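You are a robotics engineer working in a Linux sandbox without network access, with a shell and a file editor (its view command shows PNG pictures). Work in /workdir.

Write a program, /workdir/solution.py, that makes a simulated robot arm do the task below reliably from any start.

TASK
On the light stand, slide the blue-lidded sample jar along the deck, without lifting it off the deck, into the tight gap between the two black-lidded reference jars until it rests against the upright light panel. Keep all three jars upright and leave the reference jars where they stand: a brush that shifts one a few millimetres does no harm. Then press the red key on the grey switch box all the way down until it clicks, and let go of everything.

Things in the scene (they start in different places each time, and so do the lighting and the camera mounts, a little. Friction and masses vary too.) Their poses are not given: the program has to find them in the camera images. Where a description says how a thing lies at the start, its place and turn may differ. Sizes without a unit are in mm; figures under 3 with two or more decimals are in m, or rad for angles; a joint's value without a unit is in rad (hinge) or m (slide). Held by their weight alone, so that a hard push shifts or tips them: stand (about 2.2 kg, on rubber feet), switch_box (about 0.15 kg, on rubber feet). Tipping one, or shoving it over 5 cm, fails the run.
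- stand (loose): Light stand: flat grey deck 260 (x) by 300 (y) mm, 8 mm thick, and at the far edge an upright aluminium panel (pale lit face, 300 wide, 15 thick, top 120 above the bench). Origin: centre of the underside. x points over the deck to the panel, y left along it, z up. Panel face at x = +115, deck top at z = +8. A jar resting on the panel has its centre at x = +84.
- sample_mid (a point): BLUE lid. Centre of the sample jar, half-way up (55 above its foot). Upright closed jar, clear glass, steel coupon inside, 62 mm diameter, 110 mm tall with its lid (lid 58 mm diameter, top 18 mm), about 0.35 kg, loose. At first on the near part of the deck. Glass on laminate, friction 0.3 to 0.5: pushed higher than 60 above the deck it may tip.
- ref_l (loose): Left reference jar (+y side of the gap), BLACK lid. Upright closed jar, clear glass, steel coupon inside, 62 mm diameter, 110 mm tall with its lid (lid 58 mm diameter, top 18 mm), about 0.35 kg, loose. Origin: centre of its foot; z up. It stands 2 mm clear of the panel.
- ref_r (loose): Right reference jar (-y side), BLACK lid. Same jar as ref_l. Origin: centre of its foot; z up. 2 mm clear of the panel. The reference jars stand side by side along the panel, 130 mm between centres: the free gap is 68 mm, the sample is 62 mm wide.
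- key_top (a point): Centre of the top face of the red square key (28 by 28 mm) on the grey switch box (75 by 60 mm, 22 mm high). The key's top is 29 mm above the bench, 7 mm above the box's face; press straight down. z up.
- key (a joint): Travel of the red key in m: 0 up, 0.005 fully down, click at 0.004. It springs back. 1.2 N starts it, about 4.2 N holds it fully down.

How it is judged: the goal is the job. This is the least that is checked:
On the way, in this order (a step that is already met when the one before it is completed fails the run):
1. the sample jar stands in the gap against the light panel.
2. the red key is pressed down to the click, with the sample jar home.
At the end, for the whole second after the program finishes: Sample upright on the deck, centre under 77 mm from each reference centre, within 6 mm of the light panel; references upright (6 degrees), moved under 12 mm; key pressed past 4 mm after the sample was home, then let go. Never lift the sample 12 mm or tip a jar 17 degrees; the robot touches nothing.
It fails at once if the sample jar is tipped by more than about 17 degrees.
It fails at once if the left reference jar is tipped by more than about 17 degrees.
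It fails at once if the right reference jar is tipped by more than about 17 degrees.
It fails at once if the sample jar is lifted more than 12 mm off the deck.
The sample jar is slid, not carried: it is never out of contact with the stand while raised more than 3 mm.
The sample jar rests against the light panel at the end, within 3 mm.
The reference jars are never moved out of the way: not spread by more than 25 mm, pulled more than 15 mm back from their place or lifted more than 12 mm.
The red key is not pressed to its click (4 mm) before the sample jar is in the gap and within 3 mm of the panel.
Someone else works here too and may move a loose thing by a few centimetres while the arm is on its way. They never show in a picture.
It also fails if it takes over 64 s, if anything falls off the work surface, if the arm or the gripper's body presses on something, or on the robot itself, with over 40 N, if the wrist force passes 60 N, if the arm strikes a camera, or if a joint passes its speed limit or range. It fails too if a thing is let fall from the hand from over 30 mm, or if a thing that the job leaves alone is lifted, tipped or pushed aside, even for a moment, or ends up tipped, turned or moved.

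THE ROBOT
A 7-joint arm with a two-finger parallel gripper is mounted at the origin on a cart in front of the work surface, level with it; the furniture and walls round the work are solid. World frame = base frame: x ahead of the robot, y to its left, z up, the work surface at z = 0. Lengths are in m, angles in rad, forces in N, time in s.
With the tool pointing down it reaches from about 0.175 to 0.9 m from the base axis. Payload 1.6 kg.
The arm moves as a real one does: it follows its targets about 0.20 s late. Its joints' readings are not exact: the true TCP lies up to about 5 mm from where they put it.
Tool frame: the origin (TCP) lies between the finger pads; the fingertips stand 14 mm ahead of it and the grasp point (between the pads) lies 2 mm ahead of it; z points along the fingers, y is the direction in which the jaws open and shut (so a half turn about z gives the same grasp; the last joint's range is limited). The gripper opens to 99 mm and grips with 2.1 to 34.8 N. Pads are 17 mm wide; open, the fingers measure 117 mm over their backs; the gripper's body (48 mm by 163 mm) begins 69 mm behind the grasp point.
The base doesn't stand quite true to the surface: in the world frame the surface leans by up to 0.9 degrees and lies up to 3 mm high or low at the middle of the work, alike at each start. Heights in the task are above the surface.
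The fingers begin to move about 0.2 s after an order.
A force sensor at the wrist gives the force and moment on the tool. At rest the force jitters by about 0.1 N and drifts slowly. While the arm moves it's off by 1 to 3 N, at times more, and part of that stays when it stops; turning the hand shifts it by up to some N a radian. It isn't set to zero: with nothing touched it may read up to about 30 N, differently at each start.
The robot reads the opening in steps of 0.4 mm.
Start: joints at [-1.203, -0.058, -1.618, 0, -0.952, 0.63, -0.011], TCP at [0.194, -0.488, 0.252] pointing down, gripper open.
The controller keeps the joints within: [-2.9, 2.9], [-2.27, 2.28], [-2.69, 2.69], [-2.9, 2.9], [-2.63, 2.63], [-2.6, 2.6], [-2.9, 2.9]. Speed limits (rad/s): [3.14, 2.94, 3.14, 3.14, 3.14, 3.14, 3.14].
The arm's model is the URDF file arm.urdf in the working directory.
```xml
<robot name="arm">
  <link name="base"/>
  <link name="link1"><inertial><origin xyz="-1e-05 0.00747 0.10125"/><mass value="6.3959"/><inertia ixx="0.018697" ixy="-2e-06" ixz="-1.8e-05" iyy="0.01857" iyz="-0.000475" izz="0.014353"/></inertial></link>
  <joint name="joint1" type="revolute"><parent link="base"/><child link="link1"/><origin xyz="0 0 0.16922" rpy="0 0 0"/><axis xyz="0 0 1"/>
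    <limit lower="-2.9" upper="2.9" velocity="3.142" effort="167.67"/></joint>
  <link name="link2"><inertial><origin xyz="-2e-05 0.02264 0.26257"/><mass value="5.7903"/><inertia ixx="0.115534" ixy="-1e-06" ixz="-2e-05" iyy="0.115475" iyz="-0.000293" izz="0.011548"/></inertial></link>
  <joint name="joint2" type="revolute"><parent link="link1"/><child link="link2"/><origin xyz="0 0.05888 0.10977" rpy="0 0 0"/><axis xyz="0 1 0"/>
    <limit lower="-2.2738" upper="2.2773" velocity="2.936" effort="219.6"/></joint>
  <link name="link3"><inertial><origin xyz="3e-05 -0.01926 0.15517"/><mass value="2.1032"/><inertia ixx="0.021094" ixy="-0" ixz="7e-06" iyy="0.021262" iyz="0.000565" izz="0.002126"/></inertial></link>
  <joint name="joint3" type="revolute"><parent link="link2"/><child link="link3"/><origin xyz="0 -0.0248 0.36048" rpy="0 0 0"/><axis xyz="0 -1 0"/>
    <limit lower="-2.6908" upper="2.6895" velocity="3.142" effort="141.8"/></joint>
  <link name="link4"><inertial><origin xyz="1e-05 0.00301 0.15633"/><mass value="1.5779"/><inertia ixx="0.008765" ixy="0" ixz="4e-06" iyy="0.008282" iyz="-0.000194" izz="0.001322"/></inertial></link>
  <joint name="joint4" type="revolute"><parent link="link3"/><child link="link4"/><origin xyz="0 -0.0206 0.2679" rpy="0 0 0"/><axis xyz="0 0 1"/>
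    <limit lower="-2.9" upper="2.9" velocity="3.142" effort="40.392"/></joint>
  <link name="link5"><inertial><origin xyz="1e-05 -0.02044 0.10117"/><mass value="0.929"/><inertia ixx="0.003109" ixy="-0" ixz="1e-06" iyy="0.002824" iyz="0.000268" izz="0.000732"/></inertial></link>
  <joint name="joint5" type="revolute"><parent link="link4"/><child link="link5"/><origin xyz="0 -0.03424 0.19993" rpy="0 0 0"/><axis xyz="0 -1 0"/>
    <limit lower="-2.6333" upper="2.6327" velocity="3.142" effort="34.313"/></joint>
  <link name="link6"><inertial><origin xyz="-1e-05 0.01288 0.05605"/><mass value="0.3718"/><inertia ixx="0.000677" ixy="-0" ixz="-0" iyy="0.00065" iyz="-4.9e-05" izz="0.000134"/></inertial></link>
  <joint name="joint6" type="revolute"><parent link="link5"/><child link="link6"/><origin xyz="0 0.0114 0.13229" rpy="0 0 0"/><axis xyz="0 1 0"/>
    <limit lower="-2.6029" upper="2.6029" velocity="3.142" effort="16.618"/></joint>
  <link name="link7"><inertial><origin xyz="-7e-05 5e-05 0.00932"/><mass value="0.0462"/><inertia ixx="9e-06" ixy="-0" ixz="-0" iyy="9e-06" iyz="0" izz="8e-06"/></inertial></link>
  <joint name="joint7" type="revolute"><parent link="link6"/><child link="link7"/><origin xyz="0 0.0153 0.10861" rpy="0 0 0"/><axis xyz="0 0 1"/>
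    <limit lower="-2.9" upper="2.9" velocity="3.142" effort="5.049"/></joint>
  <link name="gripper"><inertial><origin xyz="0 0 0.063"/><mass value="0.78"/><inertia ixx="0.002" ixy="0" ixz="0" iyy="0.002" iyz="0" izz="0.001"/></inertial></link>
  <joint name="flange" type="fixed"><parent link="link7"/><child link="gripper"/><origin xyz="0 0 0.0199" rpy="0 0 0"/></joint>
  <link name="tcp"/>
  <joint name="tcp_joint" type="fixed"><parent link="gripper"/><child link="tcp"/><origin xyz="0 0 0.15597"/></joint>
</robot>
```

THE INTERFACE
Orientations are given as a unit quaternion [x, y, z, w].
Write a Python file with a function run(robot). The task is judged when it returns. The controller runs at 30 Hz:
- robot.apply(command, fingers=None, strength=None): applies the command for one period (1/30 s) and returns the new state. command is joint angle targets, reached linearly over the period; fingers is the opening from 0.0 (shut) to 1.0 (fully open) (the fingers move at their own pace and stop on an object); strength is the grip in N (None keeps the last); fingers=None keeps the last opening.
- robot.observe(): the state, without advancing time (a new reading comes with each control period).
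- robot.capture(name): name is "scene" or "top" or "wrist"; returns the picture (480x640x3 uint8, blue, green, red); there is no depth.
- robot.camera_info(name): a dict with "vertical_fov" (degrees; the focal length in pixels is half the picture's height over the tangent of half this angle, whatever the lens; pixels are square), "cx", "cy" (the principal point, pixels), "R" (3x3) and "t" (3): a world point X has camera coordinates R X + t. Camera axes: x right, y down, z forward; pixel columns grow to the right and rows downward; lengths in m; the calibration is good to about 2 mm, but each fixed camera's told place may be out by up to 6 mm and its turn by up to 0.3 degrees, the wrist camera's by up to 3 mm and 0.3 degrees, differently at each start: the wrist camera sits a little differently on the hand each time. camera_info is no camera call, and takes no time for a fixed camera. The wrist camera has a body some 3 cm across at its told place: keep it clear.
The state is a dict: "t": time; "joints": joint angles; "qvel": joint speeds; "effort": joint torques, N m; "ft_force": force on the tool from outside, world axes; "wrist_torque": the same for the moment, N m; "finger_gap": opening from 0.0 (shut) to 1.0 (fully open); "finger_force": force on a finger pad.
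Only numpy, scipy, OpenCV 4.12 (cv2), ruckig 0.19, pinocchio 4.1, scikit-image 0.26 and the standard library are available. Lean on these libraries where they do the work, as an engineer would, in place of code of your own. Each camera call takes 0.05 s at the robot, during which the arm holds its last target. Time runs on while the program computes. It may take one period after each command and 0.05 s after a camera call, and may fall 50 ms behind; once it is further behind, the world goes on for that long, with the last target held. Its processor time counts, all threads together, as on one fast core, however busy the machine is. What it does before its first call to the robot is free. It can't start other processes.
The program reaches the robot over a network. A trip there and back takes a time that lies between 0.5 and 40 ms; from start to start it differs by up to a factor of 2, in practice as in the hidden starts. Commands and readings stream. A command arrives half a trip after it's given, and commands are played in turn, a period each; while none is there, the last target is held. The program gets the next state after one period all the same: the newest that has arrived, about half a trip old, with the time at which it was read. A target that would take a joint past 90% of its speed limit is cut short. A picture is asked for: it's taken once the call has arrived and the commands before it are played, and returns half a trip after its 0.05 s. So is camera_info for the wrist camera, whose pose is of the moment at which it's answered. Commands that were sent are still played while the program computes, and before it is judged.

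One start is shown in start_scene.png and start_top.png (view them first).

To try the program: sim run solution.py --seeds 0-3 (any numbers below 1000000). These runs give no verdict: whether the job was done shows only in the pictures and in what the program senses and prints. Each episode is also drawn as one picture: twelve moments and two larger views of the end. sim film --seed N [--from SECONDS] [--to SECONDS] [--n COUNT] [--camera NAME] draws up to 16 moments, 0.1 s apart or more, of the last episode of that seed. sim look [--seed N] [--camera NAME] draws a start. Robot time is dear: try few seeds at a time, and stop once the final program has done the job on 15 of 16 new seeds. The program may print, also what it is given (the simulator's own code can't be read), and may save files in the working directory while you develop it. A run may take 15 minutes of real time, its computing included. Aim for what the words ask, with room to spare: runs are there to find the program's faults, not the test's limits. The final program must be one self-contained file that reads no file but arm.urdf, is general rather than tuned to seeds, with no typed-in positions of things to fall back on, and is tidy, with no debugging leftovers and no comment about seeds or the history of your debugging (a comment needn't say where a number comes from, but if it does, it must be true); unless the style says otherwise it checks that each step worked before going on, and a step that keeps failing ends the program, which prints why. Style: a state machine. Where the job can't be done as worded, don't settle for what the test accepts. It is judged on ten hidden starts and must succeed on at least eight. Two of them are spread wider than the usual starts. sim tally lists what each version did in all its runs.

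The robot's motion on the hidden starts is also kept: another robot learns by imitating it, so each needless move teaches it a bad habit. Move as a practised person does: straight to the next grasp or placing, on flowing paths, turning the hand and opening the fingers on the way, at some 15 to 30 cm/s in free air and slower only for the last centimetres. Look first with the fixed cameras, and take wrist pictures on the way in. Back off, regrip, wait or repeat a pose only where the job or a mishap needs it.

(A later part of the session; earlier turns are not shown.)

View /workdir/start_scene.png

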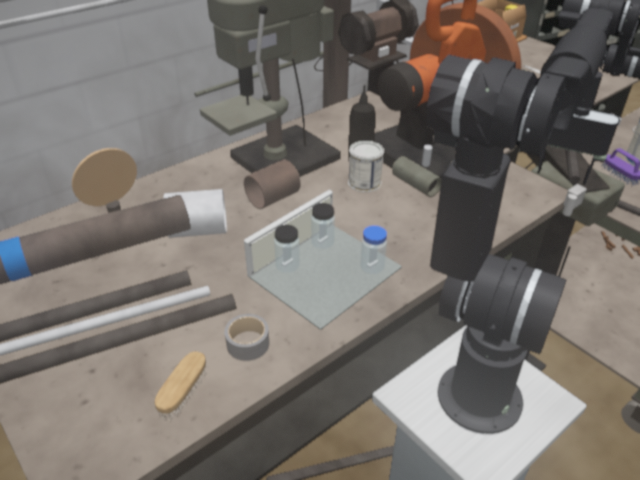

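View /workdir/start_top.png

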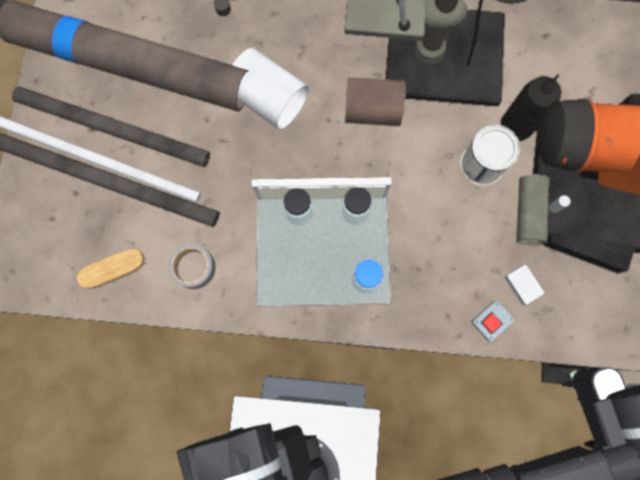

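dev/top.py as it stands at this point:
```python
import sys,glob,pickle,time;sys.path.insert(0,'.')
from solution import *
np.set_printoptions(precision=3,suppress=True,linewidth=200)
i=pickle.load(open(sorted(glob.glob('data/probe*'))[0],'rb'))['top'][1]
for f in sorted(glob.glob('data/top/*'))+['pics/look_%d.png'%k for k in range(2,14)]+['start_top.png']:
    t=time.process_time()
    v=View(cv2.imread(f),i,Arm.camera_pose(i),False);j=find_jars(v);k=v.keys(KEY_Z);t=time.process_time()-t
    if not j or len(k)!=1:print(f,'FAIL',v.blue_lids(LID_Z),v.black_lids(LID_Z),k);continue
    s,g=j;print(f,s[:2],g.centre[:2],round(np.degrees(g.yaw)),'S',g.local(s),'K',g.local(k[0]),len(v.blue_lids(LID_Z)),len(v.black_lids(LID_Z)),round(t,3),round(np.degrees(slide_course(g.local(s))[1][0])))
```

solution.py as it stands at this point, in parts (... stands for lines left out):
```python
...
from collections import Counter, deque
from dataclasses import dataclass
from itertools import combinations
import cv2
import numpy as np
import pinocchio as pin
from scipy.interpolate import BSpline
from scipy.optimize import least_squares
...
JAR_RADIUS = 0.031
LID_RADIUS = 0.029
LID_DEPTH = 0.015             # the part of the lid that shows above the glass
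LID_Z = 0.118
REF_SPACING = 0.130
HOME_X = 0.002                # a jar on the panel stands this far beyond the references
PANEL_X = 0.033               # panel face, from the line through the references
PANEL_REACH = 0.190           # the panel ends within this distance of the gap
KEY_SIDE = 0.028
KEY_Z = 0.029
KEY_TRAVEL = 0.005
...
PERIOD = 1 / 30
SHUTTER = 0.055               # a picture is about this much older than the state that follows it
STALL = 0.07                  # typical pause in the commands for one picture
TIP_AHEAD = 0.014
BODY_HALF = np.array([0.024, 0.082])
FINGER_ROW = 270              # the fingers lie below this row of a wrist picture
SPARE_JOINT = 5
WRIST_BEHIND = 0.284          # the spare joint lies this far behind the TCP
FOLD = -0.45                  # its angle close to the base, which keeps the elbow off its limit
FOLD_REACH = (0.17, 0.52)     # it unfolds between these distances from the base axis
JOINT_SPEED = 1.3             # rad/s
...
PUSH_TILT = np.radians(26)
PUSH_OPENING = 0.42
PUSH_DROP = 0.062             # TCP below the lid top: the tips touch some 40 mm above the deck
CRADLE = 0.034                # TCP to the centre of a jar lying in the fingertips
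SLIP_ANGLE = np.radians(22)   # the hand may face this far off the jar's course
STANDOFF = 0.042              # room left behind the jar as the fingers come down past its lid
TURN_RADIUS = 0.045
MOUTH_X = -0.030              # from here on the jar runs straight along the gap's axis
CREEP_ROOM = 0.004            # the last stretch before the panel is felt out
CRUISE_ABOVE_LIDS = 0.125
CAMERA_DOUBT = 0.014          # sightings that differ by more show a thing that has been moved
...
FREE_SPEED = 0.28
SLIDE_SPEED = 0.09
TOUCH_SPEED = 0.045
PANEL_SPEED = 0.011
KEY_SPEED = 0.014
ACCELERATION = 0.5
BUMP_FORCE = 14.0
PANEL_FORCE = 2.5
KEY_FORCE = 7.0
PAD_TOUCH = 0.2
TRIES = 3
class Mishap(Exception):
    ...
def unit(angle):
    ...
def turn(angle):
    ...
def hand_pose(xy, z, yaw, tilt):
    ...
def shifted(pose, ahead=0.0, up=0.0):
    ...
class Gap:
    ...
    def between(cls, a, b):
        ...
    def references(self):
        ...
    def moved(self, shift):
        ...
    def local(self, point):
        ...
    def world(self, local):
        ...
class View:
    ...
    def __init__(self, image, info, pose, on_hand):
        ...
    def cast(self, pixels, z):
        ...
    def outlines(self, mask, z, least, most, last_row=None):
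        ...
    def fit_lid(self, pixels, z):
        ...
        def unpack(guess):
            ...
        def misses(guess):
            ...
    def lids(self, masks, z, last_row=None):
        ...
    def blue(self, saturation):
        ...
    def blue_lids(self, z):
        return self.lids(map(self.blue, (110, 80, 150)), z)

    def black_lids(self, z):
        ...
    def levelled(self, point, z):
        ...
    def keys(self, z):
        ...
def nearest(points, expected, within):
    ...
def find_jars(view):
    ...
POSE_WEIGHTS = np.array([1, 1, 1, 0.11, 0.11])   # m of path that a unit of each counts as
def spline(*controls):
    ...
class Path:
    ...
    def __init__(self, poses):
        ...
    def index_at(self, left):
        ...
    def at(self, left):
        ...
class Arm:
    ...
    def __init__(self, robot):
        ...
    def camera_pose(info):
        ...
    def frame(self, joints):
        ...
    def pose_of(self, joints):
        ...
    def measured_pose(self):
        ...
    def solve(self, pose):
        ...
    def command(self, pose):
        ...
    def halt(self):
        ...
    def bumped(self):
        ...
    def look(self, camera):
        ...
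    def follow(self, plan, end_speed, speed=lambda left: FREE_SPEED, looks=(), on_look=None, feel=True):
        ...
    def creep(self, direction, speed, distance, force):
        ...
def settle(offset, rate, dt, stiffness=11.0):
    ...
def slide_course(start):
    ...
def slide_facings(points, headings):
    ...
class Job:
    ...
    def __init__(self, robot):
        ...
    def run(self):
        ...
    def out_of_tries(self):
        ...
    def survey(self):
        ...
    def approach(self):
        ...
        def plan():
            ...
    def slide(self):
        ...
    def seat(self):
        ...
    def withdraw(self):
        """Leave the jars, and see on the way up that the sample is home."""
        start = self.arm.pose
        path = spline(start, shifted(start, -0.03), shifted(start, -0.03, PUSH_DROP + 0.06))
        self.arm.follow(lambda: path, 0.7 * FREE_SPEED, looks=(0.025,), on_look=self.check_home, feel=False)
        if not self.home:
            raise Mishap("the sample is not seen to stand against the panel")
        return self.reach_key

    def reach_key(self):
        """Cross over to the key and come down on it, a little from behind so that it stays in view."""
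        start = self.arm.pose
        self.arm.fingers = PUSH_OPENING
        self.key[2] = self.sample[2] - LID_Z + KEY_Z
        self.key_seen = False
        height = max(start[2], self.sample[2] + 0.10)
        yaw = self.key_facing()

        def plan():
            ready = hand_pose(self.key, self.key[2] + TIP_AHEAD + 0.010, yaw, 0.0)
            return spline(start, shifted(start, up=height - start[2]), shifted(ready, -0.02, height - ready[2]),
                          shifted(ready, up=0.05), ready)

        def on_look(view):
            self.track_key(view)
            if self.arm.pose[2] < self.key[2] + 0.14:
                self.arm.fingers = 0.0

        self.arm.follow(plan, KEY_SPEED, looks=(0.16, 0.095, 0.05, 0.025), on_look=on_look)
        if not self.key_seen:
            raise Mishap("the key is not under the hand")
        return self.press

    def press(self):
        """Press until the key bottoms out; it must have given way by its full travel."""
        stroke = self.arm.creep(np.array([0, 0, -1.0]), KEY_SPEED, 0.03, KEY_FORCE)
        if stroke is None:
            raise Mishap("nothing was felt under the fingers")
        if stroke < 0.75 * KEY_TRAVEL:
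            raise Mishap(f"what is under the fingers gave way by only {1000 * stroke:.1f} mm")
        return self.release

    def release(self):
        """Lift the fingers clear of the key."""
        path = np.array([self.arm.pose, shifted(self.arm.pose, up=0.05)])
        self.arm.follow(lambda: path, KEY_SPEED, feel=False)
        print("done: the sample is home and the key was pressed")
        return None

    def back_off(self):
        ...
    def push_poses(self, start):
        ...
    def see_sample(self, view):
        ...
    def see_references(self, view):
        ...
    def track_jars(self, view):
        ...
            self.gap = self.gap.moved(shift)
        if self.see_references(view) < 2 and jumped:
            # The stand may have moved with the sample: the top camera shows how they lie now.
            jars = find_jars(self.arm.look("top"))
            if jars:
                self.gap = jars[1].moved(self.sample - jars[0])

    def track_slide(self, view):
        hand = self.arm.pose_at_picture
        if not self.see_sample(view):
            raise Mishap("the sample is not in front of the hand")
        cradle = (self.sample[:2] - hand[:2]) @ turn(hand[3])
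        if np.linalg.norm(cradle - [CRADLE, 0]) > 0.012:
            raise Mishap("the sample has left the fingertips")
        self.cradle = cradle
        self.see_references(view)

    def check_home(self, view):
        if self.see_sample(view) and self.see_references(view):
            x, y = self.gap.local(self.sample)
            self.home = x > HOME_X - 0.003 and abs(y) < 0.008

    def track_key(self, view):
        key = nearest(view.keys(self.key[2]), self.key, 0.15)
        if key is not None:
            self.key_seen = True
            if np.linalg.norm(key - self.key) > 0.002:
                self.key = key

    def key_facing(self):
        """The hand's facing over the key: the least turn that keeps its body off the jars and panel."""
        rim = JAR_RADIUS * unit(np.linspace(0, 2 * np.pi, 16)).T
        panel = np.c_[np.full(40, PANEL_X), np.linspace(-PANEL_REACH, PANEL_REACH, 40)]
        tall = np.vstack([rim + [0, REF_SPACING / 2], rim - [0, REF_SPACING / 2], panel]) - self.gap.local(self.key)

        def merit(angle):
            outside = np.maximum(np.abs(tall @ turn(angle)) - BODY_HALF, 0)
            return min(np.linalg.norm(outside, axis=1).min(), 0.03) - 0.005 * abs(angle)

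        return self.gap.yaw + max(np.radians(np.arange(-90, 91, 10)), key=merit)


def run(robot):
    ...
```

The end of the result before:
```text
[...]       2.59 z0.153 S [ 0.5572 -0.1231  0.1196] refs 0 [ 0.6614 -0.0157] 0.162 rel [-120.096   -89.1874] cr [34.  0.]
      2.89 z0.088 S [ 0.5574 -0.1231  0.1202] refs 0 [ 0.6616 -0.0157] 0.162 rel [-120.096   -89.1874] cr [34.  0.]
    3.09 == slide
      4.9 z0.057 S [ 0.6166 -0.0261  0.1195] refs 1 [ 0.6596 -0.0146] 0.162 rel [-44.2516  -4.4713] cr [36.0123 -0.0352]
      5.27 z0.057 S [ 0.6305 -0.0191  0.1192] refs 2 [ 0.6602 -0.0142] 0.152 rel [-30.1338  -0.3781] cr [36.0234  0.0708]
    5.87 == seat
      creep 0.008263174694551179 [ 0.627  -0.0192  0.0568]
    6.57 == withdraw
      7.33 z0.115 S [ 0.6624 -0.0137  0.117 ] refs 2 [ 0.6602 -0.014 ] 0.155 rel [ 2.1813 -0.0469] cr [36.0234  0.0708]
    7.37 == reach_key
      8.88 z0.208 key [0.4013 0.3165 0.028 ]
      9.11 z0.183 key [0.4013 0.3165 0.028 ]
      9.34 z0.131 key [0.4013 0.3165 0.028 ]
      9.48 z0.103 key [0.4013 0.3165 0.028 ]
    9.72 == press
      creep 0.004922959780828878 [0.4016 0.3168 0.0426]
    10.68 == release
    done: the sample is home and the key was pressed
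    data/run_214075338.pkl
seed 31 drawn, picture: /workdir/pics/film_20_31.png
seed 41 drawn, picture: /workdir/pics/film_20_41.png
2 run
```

```bash
cd /workdir; python3 dev/show.py data/run_214074667.pkl
```

View /tmp/m.png

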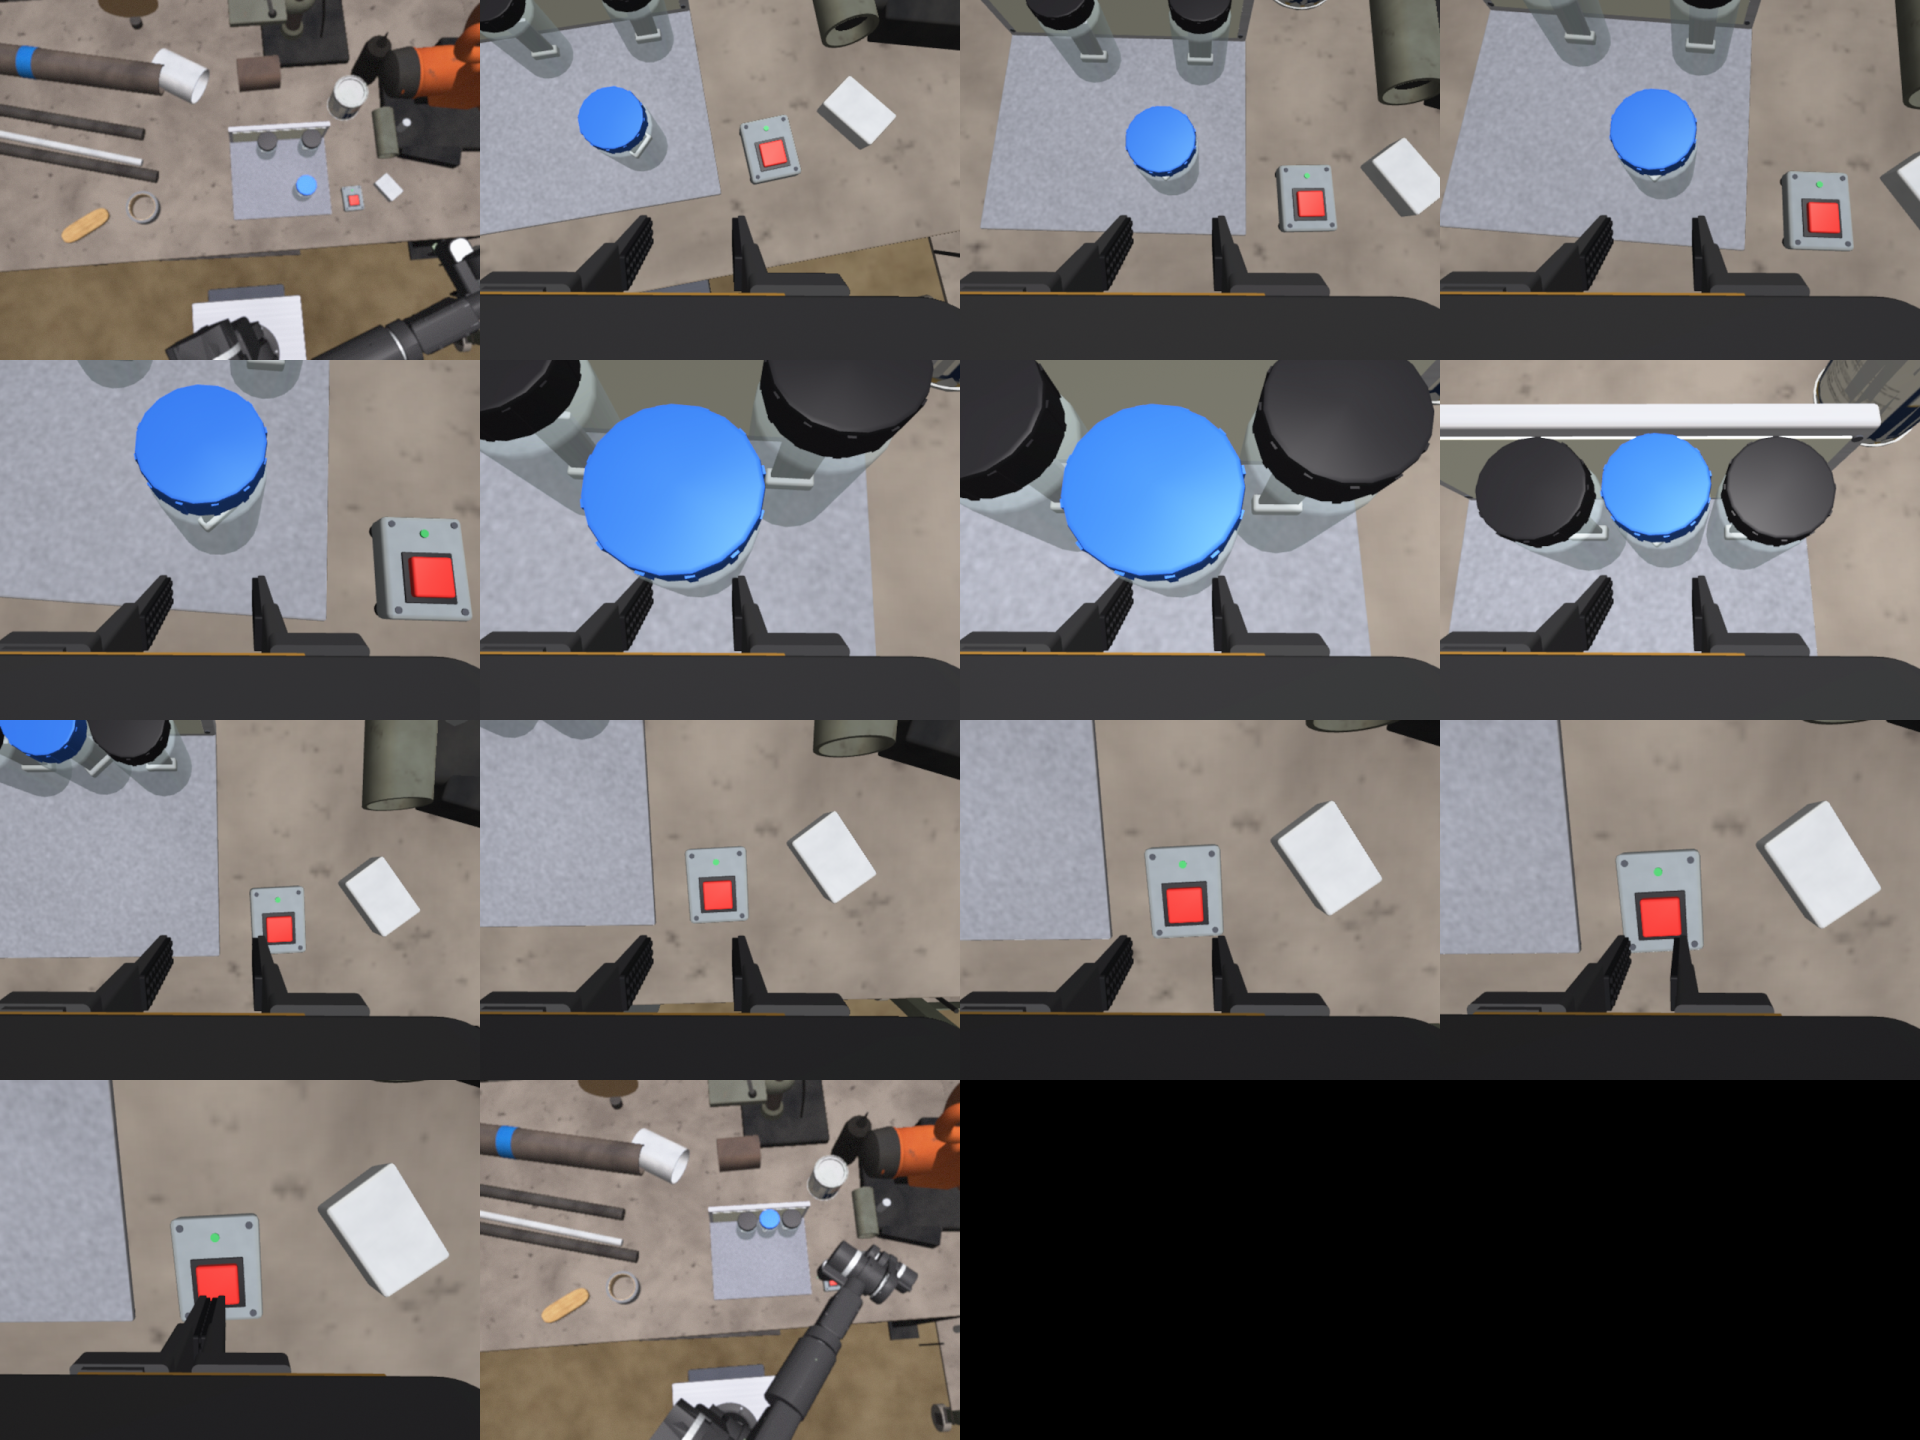

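```bash
cd /workdir; python3 - <<'E'
s=open('solution.py').read()
def rep(a,b):
    global s
    assert s.count(a)==1,a
    s=s.replace(a,b)
def between(a,b,new):
    global s
    i=s.index(a);j=s.index(b,i);s=s[:i]+new+s[j:]
rep('(110, 80, 150)','(110, 80, 150, 55)')
between('    def track_slide','    def track_key','''    def track_slide(self, view):
        hand = self.arm.pose_at_picture
        if self.see_sample(view):
            cradle = (self.sample[:2] - hand[:2]) @ turn(hand[3])
            if np.linalg.norm(cradle - [CRADLE, 0]) > 0.012:
                raise Mishap("the sample has left the fingertips")
            self.cradle = cradle
        elif self.arm.state["finger_force"] < PAD_TOUCH:
            raise Mishap("the sample is neither seen nor felt")
        self.see_references(view)

    def check_home(self, view):
        if self.see_sample(view):
            self.see_references(view)
            x, y = self.gap.local(self.sample)
            self.home = x > HOME_X - 0.0025 and abs(y) < 0.008

''')
rep('''        yaw = self.key_facing()

        def plan():
''','''        yaw = self.gap.yaw

        def plan():
            nonlocal yaw
            yaw = self.key_facing(yaw)
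''')
rep('def key_facing(self):','def key_facing(self, preferred):')
rep('0.005 * abs(angle)','0.005 * abs(self.gap.yaw + angle - preferred)')
rep('''        return self.release
''','''        print(f"the key went down {1000 * stroke:.1f} mm to its stop")
        return self.release
''')
rep('''            raise Mishap("the sample is not seen to stand against the panel")
''','''            raise Mishap("the sample is not seen to stand against the panel")
        x, y = 1000 * (self.gap.local(self.sample) - [HOME_X, 0])
        print(f"the sample is home, off by {x:+.1f} mm toward the panel and {y:+.1f} mm along it")
''')
rep('print("done: the sample is home and the key was pressed")','print("done")')
open('solution.py','w').write(s)
E
cat > dev/can.py <<'E'
import sys,glob,pickle;sys.path.insert(0,'.')
from solution import *
np.set_printoptions(precision=3,suppress=True,linewidth=200)
i=pickle.load(open(sorted(glob.glob('data/probe*'))[0],'rb'))['top'][1];out=[]
for f in sorted(glob.glob('data/top/*'))+['pics/look_%d.png'%k for k in range(2,14)]:
    v=View(cv2.imread(f),i,Arm.camera_pose(i),False);s,g=find_jars(v);k=v.keys(KEY_Z)[0]
    c=cv2.HoughCircles(cv2.GaussianBlur(v.image[90:220,400:530,0],(3,3),0),cv2.HOUGH_GRADIENT,1,100,param1=100,param2=15,minRadius=20,maxRadius=26)[0,0]
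    can=v.cast(np.array([c[:2]+[400,90]]),.12)[0]
    j=Job.__new__(Job);j.gap=g;j.sample=s;j.key=k;j.cradle=np.array([.034,0])
    P=j.push_poses(s);P=np.vstack([shifted(P[0],-STANDOFF),P])
    def d(p,back,half):return np.linalg.norm(np.maximum(np.abs((can-p[:2])@turn(p[3])+[back,0])-half,0))-.056
    out.append((min(d(p,.045,[.04,.082]) for p in P),d(np.r_[k,j.key_facing(g.yaw)],0,BODY_HALF),*can,c[2]))
o=np.array(out);print(np.sort(o[:,0])[:6],np.sort(o[:,1])[:6],o[:,2:].min(0),o[:,2:].max(0))
E
python3 dev/can.py; cat solution.py
```

```text
[0.062 0.084 0.091 0.094 0.097 0.108] [0.057 0.071 0.09  0.107 0.155 0.16 ] [ 0.593 -0.379 20.5  ] [ 0.734 -0.258 25.4  ]
"""Slide the sample jar into the gap on the light stand, then press the red key.

The jar is never gripped.  The hand leans back and pushes it low down with the two
half-open fingertips, which hold it like a V and leave room for the reference jars.

States: SURVEY -> APPROACH -> SLIDE -> SEAT -> WITHDRAW -> REACH_KEY -> PRESS -> RELEASE.
A mishap leads to BACK_OFF, which picks the job up again or, after repeated failures, ends it.
A hand pose is (x, y, z, yaw, tilt): the TCP, the way the hand faces and how far it leans back.
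"""
from collections import Counter, deque
from dataclasses import dataclass
from itertools import combinations

import cv2
import numpy as np
import pinocchio as pin
from scipy.interpolate import BSpline
from scipy.optimize import least_squares

cv2.setNumThreads(1)

# The things (m).
JAR_RADIUS = 0.031
LID_RADIUS = 0.029
LID_DEPTH = 0.015             # the part of the lid that shows above the glass
LID_Z = 0.118
REF_SPACING = 0.130
HOME_X = 0.002                # a jar on the panel stands this far beyond the references
PANEL_X = 0.033               # panel face, from the line through the references
PANEL_REACH = 0.190           # the panel ends within this distance of the gap
KEY_SIDE = 0.028
KEY_Z = 0.029
KEY_TRAVEL = 0.005

# The robot.
PERIOD = 1 / 30
SHUTTER = 0.055               # a picture is about this much older than the state that follows it
STALL = 0.07                  # typical pause in the commands for one picture
TIP_AHEAD = 0.014
BODY_HALF = np.array([0.024, 0.082])
FINGER_ROW = 270              # the fingers lie below this row of a wrist picture
SPARE_JOINT = 5
WRIST_BEHIND = 0.284          # the spare joint lies this far behind the TCP
FOLD = -0.45                  # its angle close to the base, which keeps the elbow off its limit
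FOLD_REACH = (0.17, 0.52)     # it unfolds between these distances from the base axis
JOINT_SPEED = 1.3             # rad/s

# The push.
PUSH_TILT = np.radians(26)
PUSH_OPENING = 0.42
PUSH_DROP = 0.062             # TCP below the lid top: the tips touch some 40 mm above the deck
CRADLE = 0.034                # TCP to the centre of a jar lying in the fingertips
SLIP_ANGLE = np.radians(22)   # the hand may face this far off the jar's course
STANDOFF = 0.042              # room left behind the jar as the fingers come down past its lid
TURN_RADIUS = 0.045
MOUTH_X = -0.030              # from here on the jar runs straight along the gap's axis
CREEP_ROOM = 0.004            # the last stretch before the panel is felt out
CRUISE_ABOVE_LIDS = 0.125
CAMERA_DOUBT = 0.014          # sightings that differ by more show a thing that has been moved

# Speeds (m/s), acceleration (m/s^2) and forces (N).
FREE_SPEED = 0.28
SLIDE_SPEED = 0.09
TOUCH_SPEED = 0.045
PANEL_SPEED = 0.011
KEY_SPEED = 0.014
ACCELERATION = 0.5
BUMP_FORCE = 14.0
PANEL_FORCE = 2.5
KEY_FORCE = 7.0
PAD_TOUCH = 0.2
TRIES = 3


class Mishap(Exception):
    """A step did not go as planned."""


def unit(angle):
    return np.array([np.cos(angle), np.sin(angle)])


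def turn(angle):
    return np.array([[np.cos(angle), -np.sin(angle)], [np.sin(angle), np.cos(angle)]])


def hand_pose(xy, z, yaw, tilt):
    return np.array([xy[0], xy[1], z, yaw, tilt])


def shifted(pose, ahead=0.0, up=0.0):
    """The pose moved level along the hand's facing, and upward."""
    return pose + np.r_[ahead * unit(pose[3]), up, 0, 0]


# ---------------------------------------------------------------------------- vision

@dataclass
class Gap:
    """Frame midway between the reference lids: x toward the panel, y along it."""
    centre: np.ndarray
    yaw: float

    @classmethod
    def between(cls, a, b):
        """The gap of two lids; the panel is on the side that faces away from the robot."""
        centre = (a + b) / 2
        normal = np.array([a[1] - b[1], b[0] - a[0]])
        normal *= np.sign(normal @ centre[:2])
        return cls(centre, np.arctan2(normal[1], normal[0]))

    def references(self):
        return self.world([[0, REF_SPACING / 2], [0, -REF_SPACING / 2]])

    def moved(self, shift):
        return Gap(self.centre + shift, self.yaw)

    def local(self, point):
        return (point[:2] - self.centre[:2]) @ turn(self.yaw)

    def world(self, local):
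        return self.centre[:2] + np.asarray(local) @ turn(self.yaw).T


class View:
    """A picture and the pose of the camera that took it."""

    def __init__(self, image, info, pose, on_hand):
        self.image = image
        self.hsv = cv2.cvtColor(image, cv2.COLOR_BGR2HSV)
        self.focal = image.shape[0] / 2 / np.tan(np.radians(info["vertical_fov"]) / 2)
        self.principal = np.array([info["cx"], info["cy"]])
        self.rotation, self.origin = pose.rotation, pose.translation
        self.on_hand = on_hand

    def cast(self, pixels, z):
        """Where the rays through these pixels meet the level plane at height z."""
        rays = np.c_[(pixels - self.principal) / self.focal, np.ones(len(pixels))] @ self.rotation.T
        return self.origin[:2] + rays[:, :2] * ((z - self.origin[2]) / rays[:, 2:])

    def outlines(self, mask, z, least, most, last_row=None):
        """Outline pixels of each blob whose area at height z is in range, less the cut edges."""
        rows, columns = last_row or mask.shape[0], mask.shape[1]
        for contour in cv2.findContours(mask[:rows], cv2.RETR_EXTERNAL, cv2.CHAIN_APPROX_NONE)[0]:
            if len(contour) < 24:
                continue
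            pixels = contour[:, 0].astype(float)
            pixels = pixels[::max(1, len(pixels) // 80)]
            area = cv2.contourArea(self.cast(pixels, z).astype(np.float32))
            inside = ((pixels > 1) & (pixels < [columns - 2, rows - 2])).all(axis=1)
            if least < area < most and inside.sum() >= 20:
                yield pixels[inside]

    def fit_lid(self, pixels, z):
        """Fit a lid's silhouette to outline pixels: the centre of its top, or None if it is no lid."""
        flat = self.cast(pixels, z)
        circle = np.linalg.lstsq(np.c_[2 * flat, np.ones(len(flat))], (flat ** 2).sum(axis=1), rcond=None)[0][:2]
        radii = np.linalg.norm(flat - circle, axis=1)
        if not 0.7 * LID_RADIUS < radii.mean() < 1.6 * LID_RADIUS or radii.std() > 0.2 * LID_RADIUS:
            return None
        slopes = (flat - self.origin[:2]) / (z - self.origin[2])
        skirt = -LID_DEPTH * slopes
        pixel = np.linalg.norm(np.r_[circle, z] - self.origin) / self.focal
        noise = max(0.55 * pixel, 0.0006)

        def unpack(guess):
            """Close up, the lid's apparent size gives its height; from afar, only the blur of its edge."""
            if self.on_hand:
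                return np.r_[guess[:2], z + guess[2]], LID_RADIUS - pixel / 2
            return np.r_[guess[:2], z], LID_RADIUS - pixel / 2 + guess[2] * 0.15

        def misses(guess):
            lid, radius = unpack(guess)
            top = self.origin[:2] + slopes * (lid[2] - self.origin[2]) - lid[:2]
            along = np.clip(-(top * skirt).sum(axis=1) / ((skirt ** 2).sum(axis=1) + 1e-12), 0, 1)
            return (np.linalg.norm(top + along[:, None] * skirt, axis=1) - radius) / noise

        best = least_squares(lambda guess: np.r_[misses(guess), guess[2] / 0.004],
                             np.r_[circle - skirt.mean(axis=0) / 2, 0.0],
                             loss="soft_l1", x_scale=0.001, ftol=1e-4, max_nfev=15).x
        good = np.abs(misses(best)) < 2
        spokes = flat[good] - best[:2]
        sectors = len(np.unique(np.floor(np.arctan2(spokes[:, 1], spokes[:, 0]) / np.radians(30))))
        if good.mean() < 0.8 or sectors < (5 if self.on_hand else 9) or abs(best[2]) > 0.022:
            return None
        return unpack(best)[0]

    def lids(self, masks, z, last_row=None):
        """The lids that show in any of the masks, each once."""
        area = np.pi * LID_RADIUS ** 2
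        least, most = (0.25, 2.4) if self.on_hand else (0.65, 1.8)
        found = []
        for mask in masks:
            for pixels in self.outlines(mask, z, least * area, most * area, last_row):
                if nearest(found, self.cast(pixels, z).mean(axis=0), 1.3 * LID_RADIUS) is None:
                    lid = self.fit_lid(pixels, z)
                    if lid is not None:
                        found.append(lid)
        return found

    def blue(self, saturation):
        return cv2.inRange(self.hsv, (88, saturation, 50), (125, 255, 255))

    def blue_lids(self, z):
        return self.lids(map(self.blue, (110, 80, 150, 55)), z)

    def black_lids(self, z):
        """Glare can make a lid as bright as the yellowish panel, so yellow counts as light."""
        shade = cv2.GaussianBlur(cv2.transform(self.image, np.array([[-1.25, 2.25, 0.0]])), (3, 3), 0)
        shade[self.blue(110) > 0] = 255
        usual = np.percentile(self.image[:FINGER_ROW:4, ::4, 1], 60)
        shares = (0.5, 0.35, 0.65, 0.8) if self.on_hand else np.arange(0.3, 1.0, 0.04)
        shade = cv2.morphologyEx(shade, cv2.MORPH_CLOSE, cv2.getStructuringElement(cv2.MORPH_ELLIPSE, (9, 9)))
        return self.lids((cv2.inRange(shade, 0, share * usual) for share in shares), z,
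                         FINGER_ROW if self.on_hand else None)

    def levelled(self, point, z):
        """The point moved along its line of sight to height z."""
        return self.origin + (point - self.origin) * (z - self.origin[2]) / (point[2] - self.origin[2])

    def keys(self, z):
        """Centres of the red squares of the key's size."""
        found = []
        for saturation in (110, 75):
            mask = (cv2.inRange(self.hsv, (0, saturation, 100), (6, 255, 255))
                    | cv2.inRange(self.hsv, (170, saturation, 100), (180, 255, 255)))
            for pixels in self.outlines(mask, z, 0.5 * KEY_SIDE ** 2, 1.8 * KEY_SIDE ** 2):
                outline = (1000 * self.cast(pixels, z)).astype(np.float32)
                centre, sides, _ = cv2.minAreaRect(outline)
                filled = cv2.contourArea(outline) > 0.75 * np.prod(sides)
                if filled and np.abs(np.array(sides) / 1000 - KEY_SIDE).max() < 0.007:
                    found.append(np.r_[np.array(centre) / 1000, z])
            if found:
                break
        return found


def nearest(points, expected, within):
    points = [p for p in points if np.linalg.norm(p[:2] - expected[:2]) < within]
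    return min(points, key=lambda p: np.linalg.norm(p[:2] - expected[:2]), default=None)


def find_jars(view):
    """The sample and the gap in a fixed camera's picture, or None."""
    samples = view.blue_lids(LID_Z)
    for a, b in combinations(view.black_lids(LID_Z), 2):
        if abs(np.linalg.norm(a - b) - REF_SPACING) < 0.012:
            gap = Gap.between(a, b)
            for sample in samples:
                x, y = gap.local(sample)
                if -0.25 < x < 0.02 and abs(y) < 0.22:
                    return sample, gap
    return None


# ---------------------------------------------------------------------------- motion

POSE_WEIGHTS = np.array([1, 1, 1, 0.11, 0.11])   # m of path that a unit of each counts as


def spline(*controls):
    """A flowing path from the first pose to the last that rounds off those between."""
    knots = np.r_[0, 0, np.linspace(0, 1, len(controls) - 1), 1, 1]
    return BSpline(knots, np.array(controls), 2)(np.linspace(0, 1, 200))


class Path:
    """Hand poses, addressed by the distance that is left to go."""

    def __init__(self, poses):
        self.poses = poses
        steps = np.linalg.norm(np.diff(poses, axis=0) * POSE_WEIGHTS, axis=1) + 1e-9
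        self.left = np.r_[np.cumsum(steps[::-1])[::-1], 0]
        self.index = np.arange(len(poses))

    def index_at(self, left):
        return np.interp(-left, -self.left, self.index)

    def at(self, left):
        return np.array([np.interp(-left, -self.left, column) for column in self.poses.T])


class Arm:
    """Streams hand poses to the robot and takes its pictures."""

    def __init__(self, robot):
        self.model = pin.buildModelFromUrdf("arm.urdf")
        self.data = self.model.createData()
        self.tcp = self.model.getFrameId("tcp")
        self.robot = robot
        self.wrist_info = robot.camera_info("wrist")
        self.state = robot.observe()
        self.joints = np.array(self.state["joints"])
        self.rest_fold = self.joints[SPARE_JOINT]
        self.mount = self.frame(self.joints).inverse() * self.camera_pose(self.wrist_info)
        self.pose = self.pose_of(self.joints)
        self.speed = 0.0
        self.fingers = None
        self.pose_at_picture = None
        self.forces = deque([np.array(self.state["ft_force"])], maxlen=30)

    @staticmethod
    def camera_pose(info):
        return pin.SE3(np.array(info["R"]), np.array(info["t"])).inverse()

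    def frame(self, joints):
        pin.framesForwardKinematics(self.model, self.data, joints)
        return self.data.oMf[self.tcp].copy()

    def pose_of(self, joints):
        frame = self.frame(joints)
        jaws, fingers = frame.rotation[:, 1], frame.rotation[:, 2]
        yaw = np.arctan2(-jaws[0], jaws[1])
        return np.r_[frame.translation, yaw, np.arctan2(fingers[:2] @ unit(yaw), -fingers[2])]

    def measured_pose(self):
        return self.pose_of(np.array(self.state["joints"]))

    def solve(self, pose):
        rotation = pin.rpy.rpyToMatrix(0, np.pi - pose[4], pose[3])
        joints = self.joints.copy()
        reach = np.linalg.norm(pose[:2] - WRIST_BEHIND * rotation[:2, 2])
        unfolded = (1 - np.cos(np.interp(reach, FOLD_REACH, (0, np.pi)))) / 2
        joints[SPARE_JOINT] = FOLD + unfolded * (self.rest_fold - FOLD)
        for _ in range(4):
            frame = self.frame(joints)
            error = np.r_[pose[:3] - frame.translation, pin.log3(rotation @ frame.rotation.T)]
            jacobian = pin.computeFrameJacobian(self.model, self.data, joints, self.tcp, pin.LOCAL_WORLD_ALIGNED).copy()
            jacobian[:, SPARE_JOINT] = 0
            joints += jacobian.T @ np.linalg.solve(jacobian @ jacobian.T + 1e-6 * np.eye(6), error)
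        if np.abs(error).max() > 0.002 or (np.abs(joints) > self.model.upperPositionLimit - 0.01).any():
            raise Mishap("the pose is out of the arm's reach")
        return joints

    def command(self, pose):
        self.joints, self.pose = self.solve(pose), pose
        self.state = self.robot.apply(self.joints, fingers=self.fingers)
        self.forces.append(np.array(self.state["ft_force"]))

    def halt(self):
        """Stop where the arm is now, which is short of where it was last sent."""
        self.speed = 0.0
        self.command(self.measured_pose())

    def bumped(self):
        change = (self.forces[-1] + self.forces[-2]) / 2 - np.median(self.forces, axis=0)
        return np.linalg.norm(change) > BUMP_FORCE

    def look(self, camera):
        """Take a picture; a wrist picture is placed by the joint angles at its moment."""
        if camera != "wrist":
            info = self.robot.camera_info(camera)
            return View(self.robot.capture(camera), info, self.camera_pose(info), False)
        before = self.state
        image = self.robot.capture(camera)
        after = self.state = self.robot.observe()
        share = np.clip(1 - SHUTTER / max(after["t"] - before["t"], SHUTTER), 0, 1)
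        joints = (1 - share) * np.array(before["joints"]) + share * np.array(after["joints"])
        self.pose_at_picture = self.pose_of(joints)
        return View(image, self.wrist_info, self.frame(joints) * self.mount, True)

    def follow(self, plan, end_speed, speed=lambda left: FREE_SPEED, looks=(), on_look=None, feel=True):
        """Run along plan()'s poses.

        `speed` gives the top speed for the distance left.  At each of the distances `looks`
        a wrist picture goes to on_look; the path is then planned anew, and eased into.
        """
        path = Path(plan())
        left = path.left[0]
        looks = [distance for distance in looks if distance < left]
        offset, offset_rate = self.pose - path.poses[0], np.zeros(5)
        just_looked = False
        while left > 0:
            look_now = bool(looks) and left <= looks[0]
            # The steps on either side of a picture make up for its pause.
            dt = PERIOD + STALL / 2 * (look_now + just_looked)
            braking = np.sqrt(end_speed ** 2 + 1.2 * ACCELERATION * left)
            catching_up = 1 + (np.linalg.norm(offset * POSE_WEIGHTS) / max(0.15 * left, 0.003)) ** 2
            gearing = np.abs(self.solve(path.at(left - 0.01) + offset) - self.joints).max() / 0.01
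            wanted = min(speed(left), braking, JOINT_SPEED / (gearing + 1e-6)) / catching_up
            self.speed += np.clip(wanted - self.speed, -3 * ACCELERATION * dt, ACCELERATION * dt)
            left = max(left - self.speed * dt, 0.0)
            offset, offset_rate = settle(offset, offset_rate, dt)
            self.command(path.at(left) + offset)
            if feel and self.bumped():
                self.halt()
                raise Mishap("the hand met something on its way")
            just_looked = look_now
            if look_now:
                looks.pop(0)
                on_look(self.look("wrist"))
                index = path.index_at(left)
                path = Path(plan())
                left = np.interp(index, path.index, path.left)
                offset = self.pose - path.at(left)

    def creep(self, direction, speed, distance, force):
        """Edge along a direction until something pushes back with this force, and halt there.

        Returns how far the fingers went after first touching anything, or None if nothing stopped them.
        """
        start, travelled, loads, touched = self.pose, 0.0, [], None
        while travelled < distance:
            travelled += speed * PERIOD
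            self.command(start + np.r_[travelled * direction, 0, 0])
            loads.append(-self.forces[-1] @ direction)
            position = self.measured_pose()[:3] @ direction
            if touched is None and self.state["finger_force"] > PAD_TOUCH:
                touched = position
            if len(loads) > 6 and np.mean(loads[-2:]) - np.median(loads[:6]) > force:
                self.halt()
                return 0.0 if touched is None else position - touched
        return None


def settle(offset, rate, dt, stiffness=11.0):
    """One step of a critically damped decay to zero."""
    drift = rate + stiffness * offset
    decay = np.exp(-stiffness * dt)
    return (offset + drift * dt) * decay, (rate - stiffness * drift * dt) * decay


def slide_course(start):
    """The jar's way in the gap's frame, as points and headings: straight, a bend, then straight in."""
    end = np.array([HOME_X - CREEP_ROOM, 0.0])
    start = np.array([min(start[0], end[0] - 0.01), start[1]])   # even a jar nearly home is met slowly
    side, aside = np.copysign(1, start[1]), abs(start[1])
    # The closer the jar starts to a reference, the more closely the bend has to follow that one.
    for mouth_x, radius in np.linspace([MOUTH_X, TURN_RADIUS], [end[0] - 0.001, 2 * JAR_RADIUS], 30):
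        run, reach = mouth_x - start[0], np.hypot(mouth_x - start[0], aside - radius)
        if reach > radius + 0.001 and run > 0:
            bend = np.arctan2(aside - radius, run) + np.arcsin(radius / reach)
            angles = np.linspace(bend, 0, 40)
            arc = np.c_[mouth_x - radius * np.sin(angles), side * radius * (1 - np.cos(angles))]
            points = np.vstack([np.linspace(start, arc[0], 40, endpoint=False), arc, np.linspace(arc[-1], end, 21)[1:]])
            return points, -side * np.r_[np.full(40, bend), angles, np.zeros(20)]
    return np.linspace(start, end, 100), np.zeros(100)


def slide_facings(points, headings):
    """The hand's facing along the course: turning evenly, and only as far as the push needs."""
    travelled = np.r_[0, np.cumsum(np.linalg.norm(np.diff(points, axis=0), axis=1))]
    needed = headings - SLIP_ANGLE * np.tanh(headings / SLIP_ANGLE)
    weights = np.exp(-0.5 * ((travelled[:, None] - travelled) / 0.012) ** 2) * (np.gradient(travelled) + 1e-9)
    return weights @ needed / weights.sum(axis=1)


# ---------------------------------------------------------------------------- the job

class Job:
    """The state machine: each state is a method that returns the next one."""

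    def __init__(self, robot):
        self.arm = Arm(robot)
        self.sample = self.gap = self.key = None
        self.cradle = np.array([CRADLE, 0.0])
        self.home = self.key_seen = False
        self.failures = Counter()

    def run(self):
        state = self.survey
        while state:
            try:
                state = state()
            except Mishap as mishap:
                print(f"{state.__name__}: {mishap}")
                self.failures[state.__name__] += 1
                if state not in (self.survey, self.back_off):
                    state = self.back_off
                elif self.out_of_tries():
                    return

    def out_of_tries(self):
        name, count = self.failures.most_common(1)[0]
        if count >= TRIES:
            print(f"giving up: {name} failed {count} times")
        return count >= TRIES

    # States

    def survey(self):
        """Find the jars and the key with the fixed cameras."""
        jars, keys = None, []
        for camera in ("top", "scene"):
            view = self.arm.look(camera)
            jars, keys = jars or find_jars(view), keys or view.keys(KEY_Z)
            if jars and keys:
                self.sample, self.gap = jars
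                self.key = nearest(keys, self.sample, np.inf)
                return self.approach
        raise Mishap("the red key is not in sight" if jars else "the three jars are not in sight")

    def approach(self):
        """Swoop down behind the sample and up to it, correcting by wrist pictures."""
        start = self.arm.pose
        self.arm.fingers = PUSH_OPENING

        def plan():
            touch = self.push_poses(self.sample)[0]
            return spline(start, shifted(touch, -STANDOFF, PUSH_DROP + CRUISE_ABOVE_LIDS),
                          shifted(touch, -STANDOFF, PUSH_DROP + 0.02), shifted(touch, -0.85 * STANDOFF), touch)

        self.arm.follow(plan, TOUCH_SPEED, looks=(0.21, 0.145, 0.085, 0.03), on_look=self.track_jars)
        return self.slide

    def slide(self):
        """Push the sample round into the gap, lining it up by wrist pictures at the mouth."""
        start = self.gap.local(self.sample)
        self.arm.follow(lambda: self.push_poses(self.gap.world(start)), PANEL_SPEED,
                        speed=lambda left: min(SLIDE_SPEED, 0.02 + 1.3 * left),
                        looks=(0.04, 0.022), on_look=self.track_slide)
        return self.seat

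    def seat(self):
        """Push on until the panel is felt."""
        if self.arm.creep(np.r_[unit(self.gap.yaw), 0], PANEL_SPEED, 0.02, PANEL_FORCE) is None:
            raise Mishap("the sample did not meet the panel")
        return self.withdraw

    def withdraw(self):
        """Leave the jars, and see on the way up that the sample is home."""
        start = self.arm.pose
        path = spline(start, shifted(start, -0.03), shifted(start, -0.03, PUSH_DROP + 0.06))
        self.arm.follow(lambda: path, 0.7 * FREE_SPEED, looks=(0.025,), on_look=self.check_home, feel=False)
        if not self.home:
            raise Mishap("the sample is not seen to stand against the panel")
        x, y = 1000 * (self.gap.local(self.sample) - [HOME_X, 0])
        print(f"the sample is home, off by {x:+.1f} mm toward the panel and {y:+.1f} mm along it")
        return self.reach_key

    def reach_key(self):
        """Cross over to the key and come down on it, a little from behind so that it stays in view."""
        start = self.arm.pose
        self.arm.fingers = PUSH_OPENING
        self.key[2] = self.sample[2] - LID_Z + KEY_Z
        self.key_seen = False
        height = max(start[2], self.sample[2] + 0.10)
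        yaw = self.gap.yaw

        def plan():
            nonlocal yaw
            yaw = self.key_facing(yaw)
            ready = hand_pose(self.key, self.key[2] + TIP_AHEAD + 0.010, yaw, 0.0)
            return spline(start, shifted(start, up=height - start[2]), shifted(ready, -0.02, height - ready[2]),
                          shifted(ready, up=0.05), ready)

        def on_look(view):
            self.track_key(view)
            if self.arm.pose[2] < self.key[2] + 0.14:
                self.arm.fingers = 0.0

        self.arm.follow(plan, KEY_SPEED, looks=(0.16, 0.095, 0.05, 0.025), on_look=on_look)
        if not self.key_seen:
            raise Mishap("the key is not under the hand")
        return self.press

    def press(self):
        """Press until the key bottoms out; it must have given way by its full travel."""
        stroke = self.arm.creep(np.array([0, 0, -1.0]), KEY_SPEED, 0.03, KEY_FORCE)
        if stroke is None:
            raise Mishap("nothing was felt under the fingers")
        if stroke < 0.75 * KEY_TRAVEL:
            raise Mishap(f"what is under the fingers gave way by only {1000 * stroke:.1f} mm")
        print(f"the key went down {1000 * stroke:.1f} mm to its stop")
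        return self.release

    def release(self):
        """Lift the fingers clear of the key."""
        path = np.array([self.arm.pose, shifted(self.arm.pose, up=0.05)])
        self.arm.follow(lambda: path, KEY_SPEED, feel=False)
        print("done")
        return None

    def back_off(self):
        """After a mishap: get clear, look again, and take up whichever part is still to do."""
        start = self.arm.pose
        rise = max(self.sample[2] + 0.09 - start[2], 0.03)
        path = spline(start, shifted(start, 0.0 if self.home else -0.02, 0.03), shifted(start, -0.03, rise))
        self.arm.speed = 0.0
        self.arm.follow(lambda: path, KEY_SPEED, feel=False)
        if self.out_of_tries():
            return None
        view = self.arm.look("wrist")
        if self.home:
            self.track_key(view if view.keys(self.key[2]) else self.arm.look("scene"))
        else:
            self.track_jars(view)
            self.check_home(view)
        return self.reach_key if self.home else self.approach

    # Helpers

    def push_poses(self, start):
        points, headings = slide_course(self.gap.local(start))
        yaws = self.gap.yaw + slide_facings(points, headings)
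        return np.array([hand_pose(xy - turn(yaw) @ self.cradle, self.sample[2] - PUSH_DROP, yaw, PUSH_TILT)
                         for xy, yaw in zip(self.gap.world(points), yaws)])

    def see_sample(self, view):
        sample = nearest(view.blue_lids(self.sample[2]), self.sample, 0.3)
        if sample is not None:
            self.sample = sample
        return sample is not None

    def see_references(self, view):
        """Correct the gap by the reference lids in a wrist picture; returns how many there were."""
        lids = [view.levelled(lid, self.sample[2]) for lid in view.black_lids(self.sample[2])]
        pairs = [(nearest(lids, place, 0.05), place) for place in self.gap.references()]
        pairs = [(lid, place) for lid, place in pairs if lid is not None]
        if len(pairs) == 2:
            self.gap = Gap.between(pairs[0][0], pairs[1][0])
        elif pairs:
            self.gap = self.gap.moved(np.r_[pairs[0][0][:2] - pairs[0][1], 0])
        return len(pairs)

    def track_jars(self, view):
        expected = self.sample
        if not self.see_sample(view):
            return
        shift = self.sample - expected
        jumped = np.linalg.norm(shift[:2]) > CAMERA_DOUBT
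        if not jumped:
            self.gap = self.gap.moved(shift)
        if self.see_references(view) < 2 and jumped:
            # The stand may have moved with the sample: the top camera shows how they lie now.
            jars = find_jars(self.arm.look("top"))
            if jars:
                self.gap = jars[1].moved(self.sample - jars[0])

    def track_slide(self, view):
        hand = self.arm.pose_at_picture
        if self.see_sample(view):
            cradle = (self.sample[:2] - hand[:2]) @ turn(hand[3])
            if np.linalg.norm(cradle - [CRADLE, 0]) > 0.012:
                raise Mishap("the sample has left the fingertips")
            self.cradle = cradle
        elif self.arm.state["finger_force"] < PAD_TOUCH:
            raise Mishap("the sample is neither seen nor felt")
        self.see_references(view)

    def check_home(self, view):
        if self.see_sample(view):
            self.see_references(view)
            x, y = self.gap.local(self.sample)
            self.home = x > HOME_X - 0.0025 and abs(y) < 0.008

    def track_key(self, view):
        key = nearest(view.keys(self.key[2]), self.key, 0.15)
        if key is not None:
            self.key_seen = True
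            if np.linalg.norm(key - self.key) > 0.002:
                self.key = key

    def key_facing(self, preferred):
        """The hand's facing over the key: the least turn that keeps its body off the jars and panel."""
        rim = JAR_RADIUS * unit(np.linspace(0, 2 * np.pi, 16)).T
        panel = np.c_[np.full(40, PANEL_X), np.linspace(-PANEL_REACH, PANEL_REACH, 40)]
        tall = np.vstack([rim + [0, REF_SPACING / 2], rim - [0, REF_SPACING / 2], panel]) - self.gap.local(self.key)

        def merit(angle):
            outside = np.maximum(np.abs(tall @ turn(angle)) - BODY_HALF, 0)
            return min(np.linalg.norm(outside, axis=1).min(), 0.03) - 0.005 * abs(self.gap.yaw + angle - preferred)

        return self.gap.yaw + max(np.radians(np.arange(-90, 91, 10)), key=merit)


def run(robot):
    Job(robot).run()
```

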